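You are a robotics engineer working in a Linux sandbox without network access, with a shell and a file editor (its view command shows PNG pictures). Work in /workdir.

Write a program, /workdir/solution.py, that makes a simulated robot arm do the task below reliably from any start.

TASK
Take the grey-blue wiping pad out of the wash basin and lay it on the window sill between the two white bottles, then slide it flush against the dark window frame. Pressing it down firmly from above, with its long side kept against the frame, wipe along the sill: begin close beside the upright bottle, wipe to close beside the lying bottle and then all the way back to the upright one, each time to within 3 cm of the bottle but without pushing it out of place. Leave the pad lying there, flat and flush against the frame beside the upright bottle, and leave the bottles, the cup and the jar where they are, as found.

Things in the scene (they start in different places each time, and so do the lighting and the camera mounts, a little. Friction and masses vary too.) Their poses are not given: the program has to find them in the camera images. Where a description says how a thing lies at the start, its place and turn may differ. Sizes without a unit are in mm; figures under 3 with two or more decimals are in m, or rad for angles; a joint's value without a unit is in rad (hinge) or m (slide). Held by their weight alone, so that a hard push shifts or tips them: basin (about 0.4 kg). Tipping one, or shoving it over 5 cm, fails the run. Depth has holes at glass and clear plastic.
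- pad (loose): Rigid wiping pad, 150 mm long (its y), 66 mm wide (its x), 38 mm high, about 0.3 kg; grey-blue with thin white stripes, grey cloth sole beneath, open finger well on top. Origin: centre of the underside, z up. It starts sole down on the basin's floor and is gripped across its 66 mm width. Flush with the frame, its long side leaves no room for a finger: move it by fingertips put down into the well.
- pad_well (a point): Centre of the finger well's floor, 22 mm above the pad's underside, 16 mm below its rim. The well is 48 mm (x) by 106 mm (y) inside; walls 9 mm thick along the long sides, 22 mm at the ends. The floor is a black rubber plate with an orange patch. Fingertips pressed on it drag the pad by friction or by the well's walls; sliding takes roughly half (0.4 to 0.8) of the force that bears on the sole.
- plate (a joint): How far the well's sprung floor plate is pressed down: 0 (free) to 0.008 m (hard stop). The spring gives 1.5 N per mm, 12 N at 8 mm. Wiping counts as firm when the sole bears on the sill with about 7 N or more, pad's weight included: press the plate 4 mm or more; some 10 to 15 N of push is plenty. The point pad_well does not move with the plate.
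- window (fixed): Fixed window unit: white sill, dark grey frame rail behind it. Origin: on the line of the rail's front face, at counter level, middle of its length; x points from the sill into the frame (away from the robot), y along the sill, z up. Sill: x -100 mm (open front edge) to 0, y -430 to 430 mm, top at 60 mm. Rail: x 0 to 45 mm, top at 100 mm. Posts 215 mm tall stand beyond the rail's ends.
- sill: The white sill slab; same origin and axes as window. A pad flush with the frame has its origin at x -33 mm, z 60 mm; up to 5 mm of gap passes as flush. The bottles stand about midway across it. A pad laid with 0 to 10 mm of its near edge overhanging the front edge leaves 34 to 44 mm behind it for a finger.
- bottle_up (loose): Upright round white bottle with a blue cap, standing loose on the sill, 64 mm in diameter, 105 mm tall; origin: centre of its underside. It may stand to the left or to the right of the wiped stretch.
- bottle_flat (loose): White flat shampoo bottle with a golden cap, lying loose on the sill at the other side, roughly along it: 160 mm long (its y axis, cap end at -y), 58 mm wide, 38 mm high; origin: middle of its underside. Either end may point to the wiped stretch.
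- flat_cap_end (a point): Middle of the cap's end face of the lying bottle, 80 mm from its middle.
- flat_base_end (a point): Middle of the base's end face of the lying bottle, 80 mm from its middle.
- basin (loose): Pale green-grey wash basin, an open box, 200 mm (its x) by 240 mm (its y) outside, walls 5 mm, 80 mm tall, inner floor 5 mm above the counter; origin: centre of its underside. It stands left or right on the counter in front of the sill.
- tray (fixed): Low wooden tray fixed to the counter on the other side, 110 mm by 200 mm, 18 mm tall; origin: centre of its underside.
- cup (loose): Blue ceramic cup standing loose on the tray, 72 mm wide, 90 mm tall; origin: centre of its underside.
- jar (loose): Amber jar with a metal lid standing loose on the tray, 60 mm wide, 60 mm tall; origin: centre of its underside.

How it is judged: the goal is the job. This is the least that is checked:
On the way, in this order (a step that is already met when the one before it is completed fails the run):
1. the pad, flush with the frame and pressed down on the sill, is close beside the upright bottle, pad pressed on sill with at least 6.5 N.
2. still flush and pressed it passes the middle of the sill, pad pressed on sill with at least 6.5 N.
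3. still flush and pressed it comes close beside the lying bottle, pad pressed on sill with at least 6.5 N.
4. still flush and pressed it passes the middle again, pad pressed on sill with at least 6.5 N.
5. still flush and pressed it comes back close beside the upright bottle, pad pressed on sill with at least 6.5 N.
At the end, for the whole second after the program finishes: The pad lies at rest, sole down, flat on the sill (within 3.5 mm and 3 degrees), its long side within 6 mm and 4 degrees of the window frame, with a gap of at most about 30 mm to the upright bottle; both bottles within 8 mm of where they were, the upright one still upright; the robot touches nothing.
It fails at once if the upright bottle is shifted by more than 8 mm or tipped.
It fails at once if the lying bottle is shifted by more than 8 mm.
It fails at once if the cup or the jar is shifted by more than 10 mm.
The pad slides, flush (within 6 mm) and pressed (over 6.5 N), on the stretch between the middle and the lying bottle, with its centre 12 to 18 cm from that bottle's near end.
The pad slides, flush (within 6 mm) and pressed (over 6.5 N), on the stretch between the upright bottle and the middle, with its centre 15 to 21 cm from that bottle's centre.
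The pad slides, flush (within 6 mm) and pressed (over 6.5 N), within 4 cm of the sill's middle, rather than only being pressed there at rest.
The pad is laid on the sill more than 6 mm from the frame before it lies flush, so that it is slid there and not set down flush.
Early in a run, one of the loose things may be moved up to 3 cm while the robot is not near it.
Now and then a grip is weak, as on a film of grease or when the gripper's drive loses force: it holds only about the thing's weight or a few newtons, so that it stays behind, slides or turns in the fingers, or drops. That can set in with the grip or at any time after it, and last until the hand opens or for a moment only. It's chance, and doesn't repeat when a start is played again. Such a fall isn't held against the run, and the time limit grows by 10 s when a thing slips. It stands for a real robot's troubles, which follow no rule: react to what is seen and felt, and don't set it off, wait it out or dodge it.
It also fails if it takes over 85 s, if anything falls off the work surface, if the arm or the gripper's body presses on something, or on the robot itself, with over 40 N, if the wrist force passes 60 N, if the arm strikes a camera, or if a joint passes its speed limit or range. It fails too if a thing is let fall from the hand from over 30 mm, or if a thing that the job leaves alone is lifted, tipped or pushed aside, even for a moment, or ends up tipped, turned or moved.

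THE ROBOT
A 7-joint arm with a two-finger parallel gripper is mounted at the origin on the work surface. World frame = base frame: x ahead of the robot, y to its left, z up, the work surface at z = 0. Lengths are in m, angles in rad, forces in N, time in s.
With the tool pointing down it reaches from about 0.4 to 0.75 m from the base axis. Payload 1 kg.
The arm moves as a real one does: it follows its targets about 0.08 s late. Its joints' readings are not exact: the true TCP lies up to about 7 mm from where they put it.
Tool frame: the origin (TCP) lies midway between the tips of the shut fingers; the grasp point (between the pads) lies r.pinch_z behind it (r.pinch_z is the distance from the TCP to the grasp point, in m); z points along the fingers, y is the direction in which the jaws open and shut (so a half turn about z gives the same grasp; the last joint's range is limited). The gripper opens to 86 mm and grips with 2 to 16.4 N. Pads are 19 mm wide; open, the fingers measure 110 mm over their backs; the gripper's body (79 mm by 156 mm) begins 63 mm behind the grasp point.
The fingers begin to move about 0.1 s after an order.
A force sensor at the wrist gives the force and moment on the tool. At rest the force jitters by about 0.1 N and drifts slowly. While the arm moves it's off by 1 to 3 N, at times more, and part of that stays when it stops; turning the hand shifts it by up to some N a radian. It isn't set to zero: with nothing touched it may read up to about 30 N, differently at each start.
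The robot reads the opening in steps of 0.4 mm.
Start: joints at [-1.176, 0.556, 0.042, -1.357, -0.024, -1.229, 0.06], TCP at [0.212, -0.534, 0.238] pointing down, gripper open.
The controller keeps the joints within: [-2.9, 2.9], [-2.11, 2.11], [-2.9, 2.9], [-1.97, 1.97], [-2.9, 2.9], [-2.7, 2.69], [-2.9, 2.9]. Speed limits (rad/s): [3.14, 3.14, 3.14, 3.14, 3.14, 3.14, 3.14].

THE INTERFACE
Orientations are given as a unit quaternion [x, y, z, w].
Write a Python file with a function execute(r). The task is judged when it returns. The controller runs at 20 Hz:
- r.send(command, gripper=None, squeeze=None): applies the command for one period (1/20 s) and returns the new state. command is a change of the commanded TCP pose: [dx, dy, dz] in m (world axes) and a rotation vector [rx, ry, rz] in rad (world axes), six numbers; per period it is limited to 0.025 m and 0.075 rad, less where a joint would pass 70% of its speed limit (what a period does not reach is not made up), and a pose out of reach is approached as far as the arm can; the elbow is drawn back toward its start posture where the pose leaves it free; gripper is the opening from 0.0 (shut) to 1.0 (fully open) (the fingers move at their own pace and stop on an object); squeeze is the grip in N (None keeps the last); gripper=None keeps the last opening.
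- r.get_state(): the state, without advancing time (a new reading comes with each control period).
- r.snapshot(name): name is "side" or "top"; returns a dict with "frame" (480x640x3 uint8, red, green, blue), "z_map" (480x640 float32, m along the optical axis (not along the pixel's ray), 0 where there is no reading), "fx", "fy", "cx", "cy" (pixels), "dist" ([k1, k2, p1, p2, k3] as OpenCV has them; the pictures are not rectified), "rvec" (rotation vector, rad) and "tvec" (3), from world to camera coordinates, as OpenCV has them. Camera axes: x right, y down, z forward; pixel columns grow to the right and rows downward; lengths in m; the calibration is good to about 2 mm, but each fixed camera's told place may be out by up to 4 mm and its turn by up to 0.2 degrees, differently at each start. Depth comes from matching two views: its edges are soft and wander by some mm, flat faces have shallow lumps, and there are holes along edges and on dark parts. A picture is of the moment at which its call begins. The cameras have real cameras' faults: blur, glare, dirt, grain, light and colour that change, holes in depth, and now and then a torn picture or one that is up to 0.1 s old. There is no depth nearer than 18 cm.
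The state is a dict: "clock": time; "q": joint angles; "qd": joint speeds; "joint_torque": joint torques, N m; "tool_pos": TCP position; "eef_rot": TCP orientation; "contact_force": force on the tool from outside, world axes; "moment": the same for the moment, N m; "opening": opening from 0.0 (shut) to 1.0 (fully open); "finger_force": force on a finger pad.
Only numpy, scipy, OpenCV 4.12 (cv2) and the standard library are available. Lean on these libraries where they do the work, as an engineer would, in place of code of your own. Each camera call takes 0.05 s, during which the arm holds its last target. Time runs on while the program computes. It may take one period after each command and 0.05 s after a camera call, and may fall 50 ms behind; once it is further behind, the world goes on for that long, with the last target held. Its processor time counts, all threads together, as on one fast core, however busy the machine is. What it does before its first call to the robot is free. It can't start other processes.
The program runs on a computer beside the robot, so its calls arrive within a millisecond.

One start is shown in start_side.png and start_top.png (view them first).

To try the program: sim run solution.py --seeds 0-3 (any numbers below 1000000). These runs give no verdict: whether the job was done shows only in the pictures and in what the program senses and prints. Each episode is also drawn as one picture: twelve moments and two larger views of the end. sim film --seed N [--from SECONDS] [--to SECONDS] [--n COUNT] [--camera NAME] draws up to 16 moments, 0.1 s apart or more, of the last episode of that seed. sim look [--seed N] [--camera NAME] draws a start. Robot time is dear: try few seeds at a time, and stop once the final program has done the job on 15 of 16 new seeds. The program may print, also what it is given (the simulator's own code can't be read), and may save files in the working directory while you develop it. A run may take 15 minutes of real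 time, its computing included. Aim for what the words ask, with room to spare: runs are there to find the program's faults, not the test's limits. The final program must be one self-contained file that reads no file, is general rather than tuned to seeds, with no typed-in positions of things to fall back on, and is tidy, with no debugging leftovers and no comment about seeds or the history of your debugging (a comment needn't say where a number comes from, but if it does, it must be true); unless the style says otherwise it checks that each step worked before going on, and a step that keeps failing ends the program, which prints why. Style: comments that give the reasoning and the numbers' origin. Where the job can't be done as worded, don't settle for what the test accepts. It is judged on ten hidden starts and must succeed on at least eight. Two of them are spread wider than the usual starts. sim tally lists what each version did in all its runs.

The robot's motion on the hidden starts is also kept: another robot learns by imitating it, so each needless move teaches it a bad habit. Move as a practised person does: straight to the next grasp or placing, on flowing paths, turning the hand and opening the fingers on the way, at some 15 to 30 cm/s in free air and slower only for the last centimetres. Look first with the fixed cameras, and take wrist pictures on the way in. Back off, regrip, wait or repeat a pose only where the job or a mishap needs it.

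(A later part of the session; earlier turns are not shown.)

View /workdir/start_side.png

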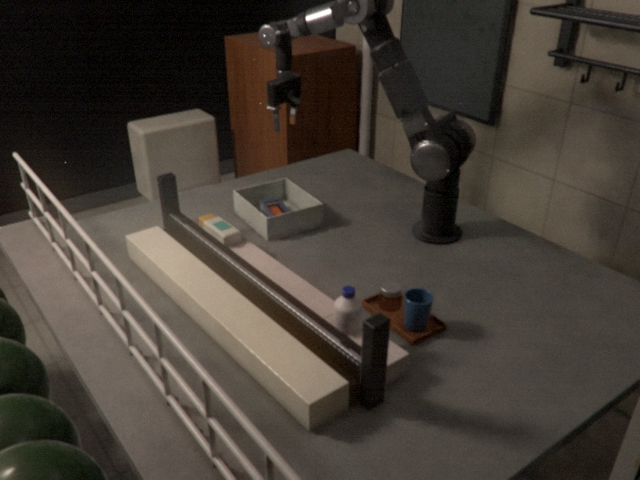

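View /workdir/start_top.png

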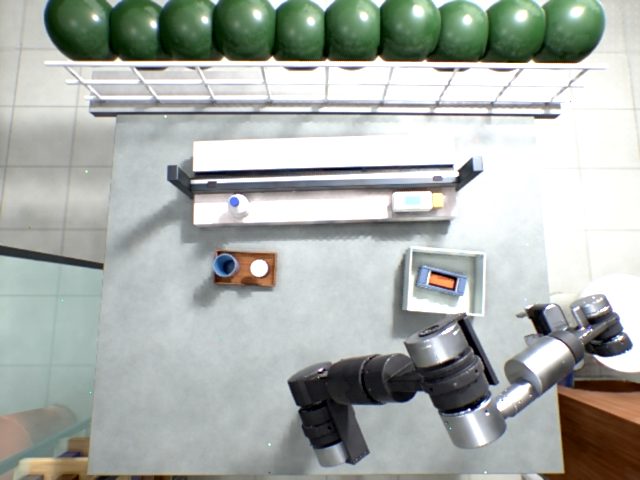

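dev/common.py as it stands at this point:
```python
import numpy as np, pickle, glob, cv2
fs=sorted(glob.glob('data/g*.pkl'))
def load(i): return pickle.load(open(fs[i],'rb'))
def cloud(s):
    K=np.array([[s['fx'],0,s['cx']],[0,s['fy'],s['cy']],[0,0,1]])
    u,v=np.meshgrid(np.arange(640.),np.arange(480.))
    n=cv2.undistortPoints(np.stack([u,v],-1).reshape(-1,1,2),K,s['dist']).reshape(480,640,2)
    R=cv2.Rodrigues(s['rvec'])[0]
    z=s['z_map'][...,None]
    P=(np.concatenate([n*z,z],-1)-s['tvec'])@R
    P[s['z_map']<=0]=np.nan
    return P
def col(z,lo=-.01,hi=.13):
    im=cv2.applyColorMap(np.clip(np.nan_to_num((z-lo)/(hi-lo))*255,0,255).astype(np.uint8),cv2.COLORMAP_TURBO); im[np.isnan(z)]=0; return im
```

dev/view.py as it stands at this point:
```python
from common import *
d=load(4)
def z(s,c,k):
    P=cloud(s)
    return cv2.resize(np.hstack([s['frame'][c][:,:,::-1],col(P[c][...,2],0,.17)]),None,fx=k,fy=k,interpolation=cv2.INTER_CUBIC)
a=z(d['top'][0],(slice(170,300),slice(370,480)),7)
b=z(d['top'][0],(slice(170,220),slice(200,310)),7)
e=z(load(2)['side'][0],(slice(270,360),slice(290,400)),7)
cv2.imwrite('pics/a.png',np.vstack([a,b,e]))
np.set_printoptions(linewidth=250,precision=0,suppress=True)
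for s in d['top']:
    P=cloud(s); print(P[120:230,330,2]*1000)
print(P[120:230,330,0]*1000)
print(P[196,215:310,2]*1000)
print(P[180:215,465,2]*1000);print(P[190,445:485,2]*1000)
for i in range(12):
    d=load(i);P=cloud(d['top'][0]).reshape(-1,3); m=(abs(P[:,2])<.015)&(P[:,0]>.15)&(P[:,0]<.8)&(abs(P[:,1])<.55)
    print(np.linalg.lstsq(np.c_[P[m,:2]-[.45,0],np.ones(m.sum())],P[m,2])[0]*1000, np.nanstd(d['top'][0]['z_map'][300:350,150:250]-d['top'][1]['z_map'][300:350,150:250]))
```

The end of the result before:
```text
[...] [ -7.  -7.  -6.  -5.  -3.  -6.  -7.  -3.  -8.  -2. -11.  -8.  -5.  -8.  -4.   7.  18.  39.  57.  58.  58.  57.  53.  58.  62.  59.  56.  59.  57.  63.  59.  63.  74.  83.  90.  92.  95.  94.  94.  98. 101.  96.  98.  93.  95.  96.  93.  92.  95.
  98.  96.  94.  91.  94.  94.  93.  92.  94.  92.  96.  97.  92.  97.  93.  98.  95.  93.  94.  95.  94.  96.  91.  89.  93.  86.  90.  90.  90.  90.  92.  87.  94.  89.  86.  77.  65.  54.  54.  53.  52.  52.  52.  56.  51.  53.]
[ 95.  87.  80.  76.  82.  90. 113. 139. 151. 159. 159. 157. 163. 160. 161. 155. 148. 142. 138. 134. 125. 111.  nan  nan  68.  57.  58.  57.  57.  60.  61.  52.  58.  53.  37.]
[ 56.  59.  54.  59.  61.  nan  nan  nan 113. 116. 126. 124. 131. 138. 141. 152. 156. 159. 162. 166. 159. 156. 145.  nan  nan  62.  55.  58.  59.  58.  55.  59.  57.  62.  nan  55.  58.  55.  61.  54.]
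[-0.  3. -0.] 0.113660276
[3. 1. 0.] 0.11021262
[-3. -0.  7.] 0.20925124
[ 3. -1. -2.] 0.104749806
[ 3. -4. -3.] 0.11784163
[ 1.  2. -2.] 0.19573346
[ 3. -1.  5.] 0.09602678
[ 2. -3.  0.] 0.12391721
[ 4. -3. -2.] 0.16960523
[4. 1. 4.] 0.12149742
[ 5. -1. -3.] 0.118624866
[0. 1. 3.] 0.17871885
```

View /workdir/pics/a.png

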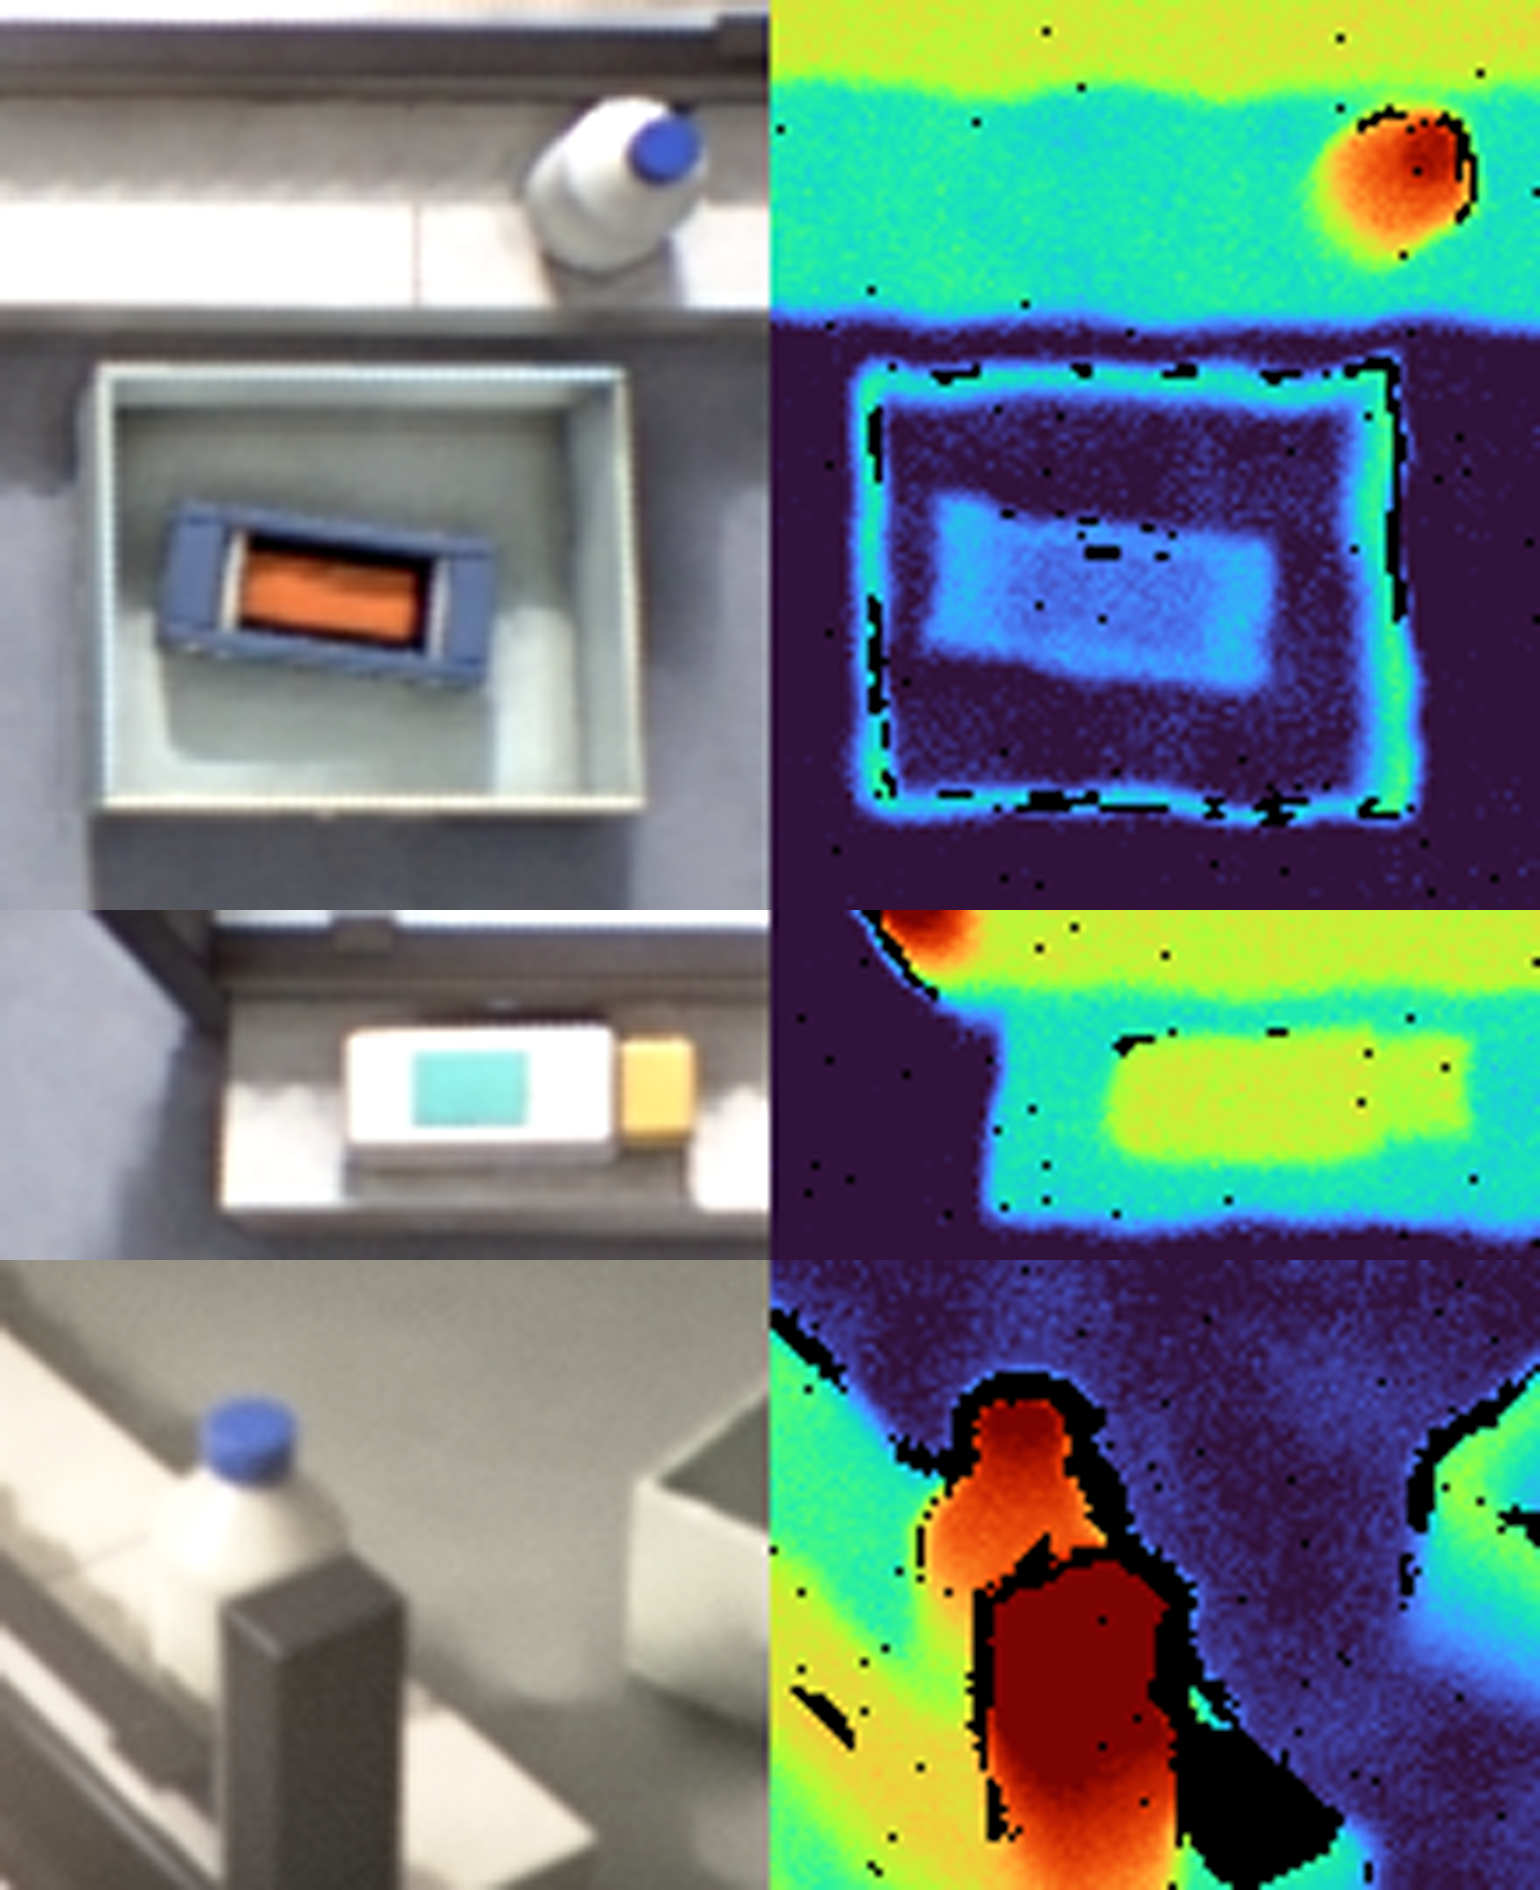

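```bash
cd /workdir; cat > dev/perc.py <<'E'
import cv2
import numpy as np
from scipy.optimize import approx_fprime, least_squares
from scipy.spatial.transform import Rotation

SILL_Z, SILL_DEPTH, SILL_HALF, RAIL_Z = 0.060, 0.100, 0.430, 0.100
def box(x, y, z): return ('box', *np.float32([x, y, z]).T)
def sym(a): return (-a, a)
WINDOW=[box((-.1,0),sym(.43),(0,.06)), box((0,.045),sym(.43),(0,.1))]
PAD=[box(sym(.033),sym(.075),(0,.022)), box((.024,.033),sym(.075),(0,.038)),box((-.033,-.024),sym(.075),(0,.038)),
     box(sym(.033),(.053,.075),(0,.038)),box(sym(.033),(-.075,-.053),(0,.038))]
BASIN=[box(sym(.1),sym(.12),(0,.005)),box((.095,.1),sym(.12),(0,.08)),box((-.1,-.095),sym(.12),(0,.08)),
     box(sym(.1),(.115,.12),(0,.08)),box(sym(.1),(-.12,-.115),(0,.08))]
FLAT=[box(sym(.029),(-.046,.08),(0,.038)),box(sym(.022),(-.08,-.046),(.003,.035))]
UP=[('cyl',.032,.066),('cyl',.027,.074),('cyl',.021,.082),('cyl',.016,.105)]
def rotz(a): return Rotation.from_rotvec([0,0,a]).as_matrix()
def trace(solids,pos,R,eye,rays):
    o=np.float32((eye-pos)@R); d=np.tensordot(np.float32(R.T),rays,1); inv=1/d
    t=np.full(d.shape[1:],9,np.float32)
    for kind,a,b in solids:
        if kind=='box':
            t0=(a-o)[:,None,None]*inv; t1=(b-o)[:,None,None]*inv
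            near=np.minimum(t0,t1).max(0); far=np.maximum(t0,t1).min(0)
        else:
            A=d[0]**2+d[1]**2; B=o[0]*d[0]+o[1]*d[1]; disc=B*B-A*(o[0]**2+o[1]**2-a*a)
            s=np.sqrt(np.maximum(disc,0))
            near=np.maximum((-B-s)/A,(b-o[2])*inv[2]); far=np.minimum((-B+s)/A,-o[2]*inv[2])
        t=np.where(near<far,np.minimum(t,near),t)
    return t
class View:
    grids={}
    def __init__(s,name,shot):
        s.shot=shot; s.K=np.array([[shot['fx'],0,shot['cx']],[0,shot['fy'],shot['cy']],[0,0,1]])
        R=cv2.Rodrigues(shot['rvec'])[0]; s.eye=-R.T@shot['tvec']
        if name not in s.grids:
            uv=np.mgrid[:480,:640][::-1].reshape(2,-1).T.astype(np.float32)
            s.grids[name]=np.vstack([cv2.undistortPoints(uv[:,None],s.K,shot['dist'])[:,0].T,np.ones(len(uv),np.float32)])
        s.rays=(np.float32(R.T)@s.grids[name]).reshape(3,480,640)
        s.depth=np.where(shot['z_map']>0,shot['z_map'],np.nan)
        s.update()
        p=s.pts[:,::4,::4]; m=(abs(p[2])<.02)&(p[0]>.15)&(p[0]<.8)&(abs(p[1])<.55); p=p[:,m]
        A=np.c_[p[0],p[1],np.ones(p.shape[1])]; k=np.ones(len(A),bool)
        for _ in range(3):
            c=np.linalg.lstsq(A[k],p[2,k],rcond=None)[0]; k=abs(A@c-p[2])<.006
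        s.depth=s.depth-np.float32((c[0]*s.pts[0]+c[1]*s.pts[1]+c[2])/s.rays[2]); s.update()
    def update(s): s.pts=np.float32(s.eye)[:,None,None]+s.rays*s.depth
    def project(s,p): return cv2.projectPoints(np.float64(p).reshape(-1,3),s.shot['rvec'],s.shot['tvec'],s.K,s.shot['dist'])[0][:,0]
    def roi(s,pos,yaw,half,zs):
        c=np.array([[a*half[0],b*half[1],z] for a in(-1,1) for b in(-1,1) for z in zs])@rotz(yaw).T+pos
        uv=s.project(c); lo=np.clip(uv.min(0),0,[630,470]).astype(int); hi=np.clip(uv.max(0)+1,lo+8,[640,480]).astype(int)
        return np.s_[...,lo[1]:hi[1],lo[0]:hi[0]]
    def fit(s,solids,pos,yaw,half,zs,scene=(),keep=None,sig=1.3,dbg=None):
        roi=s.roi(pos,yaw,half,zs); rays=np.ascontiguousarray(s.rays[roi]); obs=s.depth[roi]
        back=np.float32(-s.eye[2]/rays[2])
        for so,p,a in scene: back=np.minimum(back,trace(so,p,rotz(a),s.eye,rays))
        ok=np.isfinite(obs)&(s.pts[roi][2]<pos[2]+zs[1]+.03)
        if keep is not None: ok&=keep[roi]
        def model(q):
            t=np.minimum(back,trace(solids,np.r_[q[:2],pos[2]],rotz(q[2]),s.eye,rays))
            return cv2.GaussianBlur(t,(0,0),sig)+q[3]
        res=lambda q:np.float64((model(q)-obs)[ok])
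        h=np.array([.002,.002,.002/max(half),.001])
        jac=lambda q:np.stack([(res(q+e)-res(q-e))/(2*e.sum()) for e in np.diag(h)],1)
        o=least_squares(res,np.r_[pos[:2],yaw,0],jac,loss='soft_l1',f_scale=.005,x_scale=h,max_nfev=8,ftol=2e-3)
        if dbg is not None: dbg.append((obs-model(o.x)))
        return np.r_[o.x[:2],pos[2]],o.x[2],np.abs(o.fun).mean()
def find_window(v,dbg=None):
    P=v.pts.reshape(3,-1); P=P[:,(P[0]>.4)&(P[0]<.9)&(abs(P[1])<.6)]
    rail=P[:2,abs(P[2]-RAIL_Z)<.008].T
    best=[]
    for a in np.radians(np.arange(-30,30.1,1)):
        x=rail@[np.cos(a),np.sin(a)]
        h=np.convolve(np.histogram(x,np.arange(.3,1,.003))[0],np.ones(15),'same'); best.append((h.max(),a,.3+.003*(h.argmax()+.5)-.0225))
    _,a,x=max(best); L=rotz(a).T@P
    m=(abs(L[2]-SILL_Z)<.012)&(L[0]>x-.09)&(L[0]<x-.02)
    m|=(abs(L[2]-RAIL_Z)<.008)&(abs(L[0]-x-.0225)<.015)
    y=np.percentile(L[1,m],[1,99]).mean()
    pos=rotz(a)@[x,y,0]
    L=np.tensordot(np.float32(rotz(a).T),v.pts-np.float32(pos)[:,None,None],1)
    keep=(L[0]>-.125)&(L[0]<.03)&(abs(L[1])<.46)&~((L[0]<-.012)&(L[2]>.075))
    return v.fit(WINDOW,pos,a,(.13,.46),(0,.1),keep=keep,dbg=dbg)
def find_bottles(v,wp,wa,dbg=None):
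    L=rotz(wa).T@(v.pts.reshape(3,-1)-wp[:,None]); L=L[:,(L[0]>-.1)&(L[0]<-.015)&(abs(L[1])<.43)]
    up=np.median(L[:2,(L[2]>.135)&(L[2]<.18)],1)
    m=(abs(L[2]-.097)<.012)&(L[1]*np.sign(up[1])<0); fl=np.median(L[:2,m],1)
    sc=[(WINDOW,wp,wa)]; W=lambda p:wp+rotz(wa)@np.r_[p,SILL_Z]
    u=v.fit(UP,W(up),wa,(.04,.05),(0,.105),sc,dbg=dbg)
    f=min([v.fit(FLAT,W(fl),wa+k,(.04,.105),(0,.038),sc,dbg=dbg) for k in(0,np.pi)],key=lambda t:t[2])
    return u,f
def find_pad(v,dbg=None):
    z=v.pts[2]; m=((z>.016)&(z<.055)&(v.pts[0]>.15)&(v.pts[0]<.6)&(abs(v.pts[1])<.6)).astype(np.uint8)
    m=cv2.morphologyEx(m,cv2.MORPH_CLOSE,np.ones((2,2),np.uint8))
    m=cv2.morphologyEx(m,cv2.MORPH_OPEN,cv2.getStructuringElement(cv2.MORPH_ELLIPSE,(13,13)))
    n,lab,st,_=cv2.connectedComponentsWithStats(m); k=1+st[1:,4].argmax()
    P=v.pts[:2,(lab==k)&np.isfinite(z)]; e=np.linalg.eigh(np.cov(P))[1][:,0]; e*=np.sign(e[0])
    return v.fit(PAD,np.r_[P.mean(1),.005],np.arctan2(e[1],e[0]),(.045,.087),(0,.038),[([box(sym(2),sym(2),(0,.005))],np.zeros(3),0.001)],dbg=dbg)
E
cat > dev/t1.py <<'E'
from common import *
from perc import *
import time
np.set_printoptions(linewidth=250,precision=1,suppress=True)
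rows=[]
def blob(v,p,half,z,f):
    roi=v.roi(np.r_[p[:2],0],0,half,(z,z)); im=v.shot['frame'][roi[1:]].astype(float); s=f(im[...,0],im[...,1],im[...,2])
    s=cv2.GaussianBlur(s,(0,0),.7); m=s>.5*s.max(); n,lab=cv2.connectedComponents(m.astype(np.uint8)); m=lab==lab.flat[s.argmax()]
    r=v.rays[roi][:,m]; q=v.eye[:2,None]+r[:2]*(z-v.eye[2])/r[2]
    e=np.linalg.eigh(np.cov(q)); a=e[1][:,0]*np.sign(e[1][0,0])
    return np.r_[q.mean(1),p[2]],np.arctan2(a[1],a[0]),np.sqrt(12*e[0])*1000,s.max()
for i in range(12):
    d=load(i); dbg=[]
    t=[time.time()]
    v=View('top',d['top'][0]); t.append(time.time())
    wp,wa,e=find_window(v,dbg); t.append(time.time())
    u,f=find_bottles(v,wp,wa,dbg); t.append(time.time())
    p=find_pad(v,dbg); t.append(time.time())
    loc=lambda q:(rotz(wa).T@(q-wp))[:2]*1000
    print(i,'win',wp[:2]*1000,'%.1f'%np.degrees(wa),'up',loc(u[0]),'flat',loc(f[0]),'%.1f'%np.degrees(f[1]-wa),'pad',p[0][:2]*1000,'%.1f'%np.degrees(p[1]),np.array([e,u[2],f[2],p[2]])*1000,np.diff(t)*1000)
    c=blob(v,u[0],(.04,.04),.163,lambda r,g,b:b-r); l=blob(v,f[0],(.04,.08),.098,lambda r,g,b:g-r); o=blob(v,p[0],(.04,.07),.027,lambda r,g,b:(r-b)/(r+g+b+30))
    print('      cap',(c[0]-u[0])[:2]*1000,'label',(rotz(f[1]).T@(l[0]-f[0]))[:2]*1000,l[2],'patch',(o[0]-p[0])[:2]*1000,'%.1f'%np.degrees(o[1]-p[1]),o[2],np.array([c[3],l[3],o[3]]))
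    if i<8:
        ims=[cv2.copyMakeBorder(col(x,-.025,.025),0,130-x.shape[0],0,4,0) for x in dbg]; r=np.hstack(ims); rows.append(cv2.copyMakeBorder(r,0,0,0,700-r.shape[1],0))
cv2.imwrite('pics/a.png',cv2.resize(np.vstack(rows[:5]),None,fx=2.5,fy=2.5,interpolation=0))
E
OMP_NUM_THREADS=1 python3 dev/t1.py
```

View /workdir/pics/a.png

```text
0 win [650.8  -0.4] 4.1 up [ -47.7 -291.5] flat [-51.9 290.1] -2.4 pad [ 373.7 -381.8] -17.8 [4.8 3.3 3.4 3. ] [59.8 31.8 32.4 18.2]
      cap [-2.5  3.8] label [ 0.3 20.9] [31.9 48.9] patch [ 0.8 -5.5] 0.5 [35.5 82.5] [109.1 104.7   0.3]
1 win [665.8   9.2] -3.4 up [-52.5 275.7] flat [ -51.9 -312.2] 2.3 pad [ 381.6 -177.4] -14.5 [4.6 3.4 4.  2.9] [12.7 27.6 26.  15.7]
      cap [-2.4  0.3] label [ 1.2 19.1] [28.9 50.5] patch [ 1.  -4.4] -0.8 [37.1 79.8] [166.8 104.1   0.5]
2 win [662.3 -46.5] -4.2 up [-54.1 305.2] flat [ -53.8 -290.2] -4.3 pad [330.9 368. ] 19.1 [4.8 3.3 4.  4.8] [ 4.8 21.9 27.2 13.1]
      cap [-4.1  0.5] label [1.4 1.3] [ 82.4 166.6] patch [-0.2  0.9] 0.6 [32.4 78.1] [33.8  0.   0.2]
3 win [675.6 -56. ] -4.5 up [-52.9 293.9] flat [ -51.9 -276.4] -2.9 pad [ 397.9 -294.5] 0.6 [4.5 3.7 3.8 3.4] [ 4.2 42.4 23.8 12.2]
      cap [0.  0.8] label [ 2.4 17.1] [32.4 51.6] patch [ 0.4 -2.5] -1.3 [38.1 80.1] [151.4 100.    0.4]
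4 win [660.3 -81.3] 0.7 up [ -52.6 -297.4] flat [-53.2 287.7] 3.2 pad [ 430.  -262.5] -6.9 [4.9 3.7 3.5 3.2] [ 4.6 26.  24.2 14.1]
      cap [ 1.5 -1.1] label [ 2.2 21.7] [33.  48.9] patch [ 2.1 -2.3] 0.6 [35.4 81.3] [138.7  92.7   0.5]
5 win [672.4 -33.9] -2.1 up [ -55.8 -274.8] flat [-49.9 274.2] -1.6 pad [360.4 342.3] -17.0 [4.7 3.7 3.5 3.7] [ 6.3 27.2 26.7 12. ]
      cap [-4.   0.7] label [ 1.4 22.2] [29.2 50.2] patch [ 1.  -1.3] 0.3 [35.6 79.2] [104.8 104.5   0.2]
6 win [655.4  27. ] -3.8 up [-49.9 289.1] flat [ -56.8 -306.1] 2.2 pad [ 417.3 -183.8] -2.0 [4.3 3.1 3.8 3.2] [ 5.1 23.6 25.2 12.9]
      cap [ 0.6 -0.2] label [ 2.3 16.8] [31.7 50.6] patch [0.3 3.4] 1.9 [38.6 81.6] [138.9 101.8   0.5]
7 win [644.7 -40.5] -3.8 up [-51.7 262.4] flat [ -54.7 -257.2] 182.6 pad [ 394.  -329.1] -22.6 [4.4 4.4 4.  3.8] [ 4.5 36.2 23.8 13.6]
      cap [-1.1  1.6] label [-0.  21.5] [32.4 52.4] patch [2.4 0.6] -0.7 [35.6 81.3] [113.1  85.8   0.5]
8 win [629.1 -58.3] -1.0 up [-48.4 299.1] flat [ -57.7 -278.5] 183.7 pad [395.7 253.9] -8.3 [4.5 3.5 3.4 3.5] [ 5.3 22.8 26.5 13.8]
      cap [-3.  -1.5] label [-2.2 22.4] [34.3 49.4] patch [ 1.4 -1.5] -2.4 [37.7 81.5] [147.2  86.4   0.4]
9 win [680.4  -3.7] 2.4 up [-52.5 308. ] flat [ -58.4 -298.8] 0.7 pad [425.5 359.2] -13.9 [5.1 4.4 3.8 4. ] [ 5.2 29.8 21.5 11.7]
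      cap [ 0.3 -0.4] label [-35.6  39.8] [ 9. 42.] patch [ 1.9 -0.7] 1.3 [36.7 78. ] [135.9  15.8   0.4]
10 win [674.3  11.8] -2.3 up [-53.2 285. ] flat [ -53.4 -287.1] -5.3 pad [ 393.1 -199.1] 39.1 [4.5 3.4 3.6 5.4] [ 4.5 24.9 24.1 13.1]
      cap [0.5 3.2] label [ 1.2 16. ] [32.1 50.2] patch [ 2.4 -1.3] -0.2 [36.3 83.1] [166.4  99.    0.5]
11 win [657.7  92.2] 2.6 up [-53.7 282.2] flat [ -54.4 -283.8] -1.4 pad [328.2 276.1] -5.5 [4.4 3.6 4.1 4.4] [ 4.5 28.9 21.2 15.5]
      cap [-1.   0.2] label [ 3.4 18. ] [32.2 49.7] patch [-0.1  2.4] -0.1 [36.2 81.4] [111.4  79.3   0.5]
```

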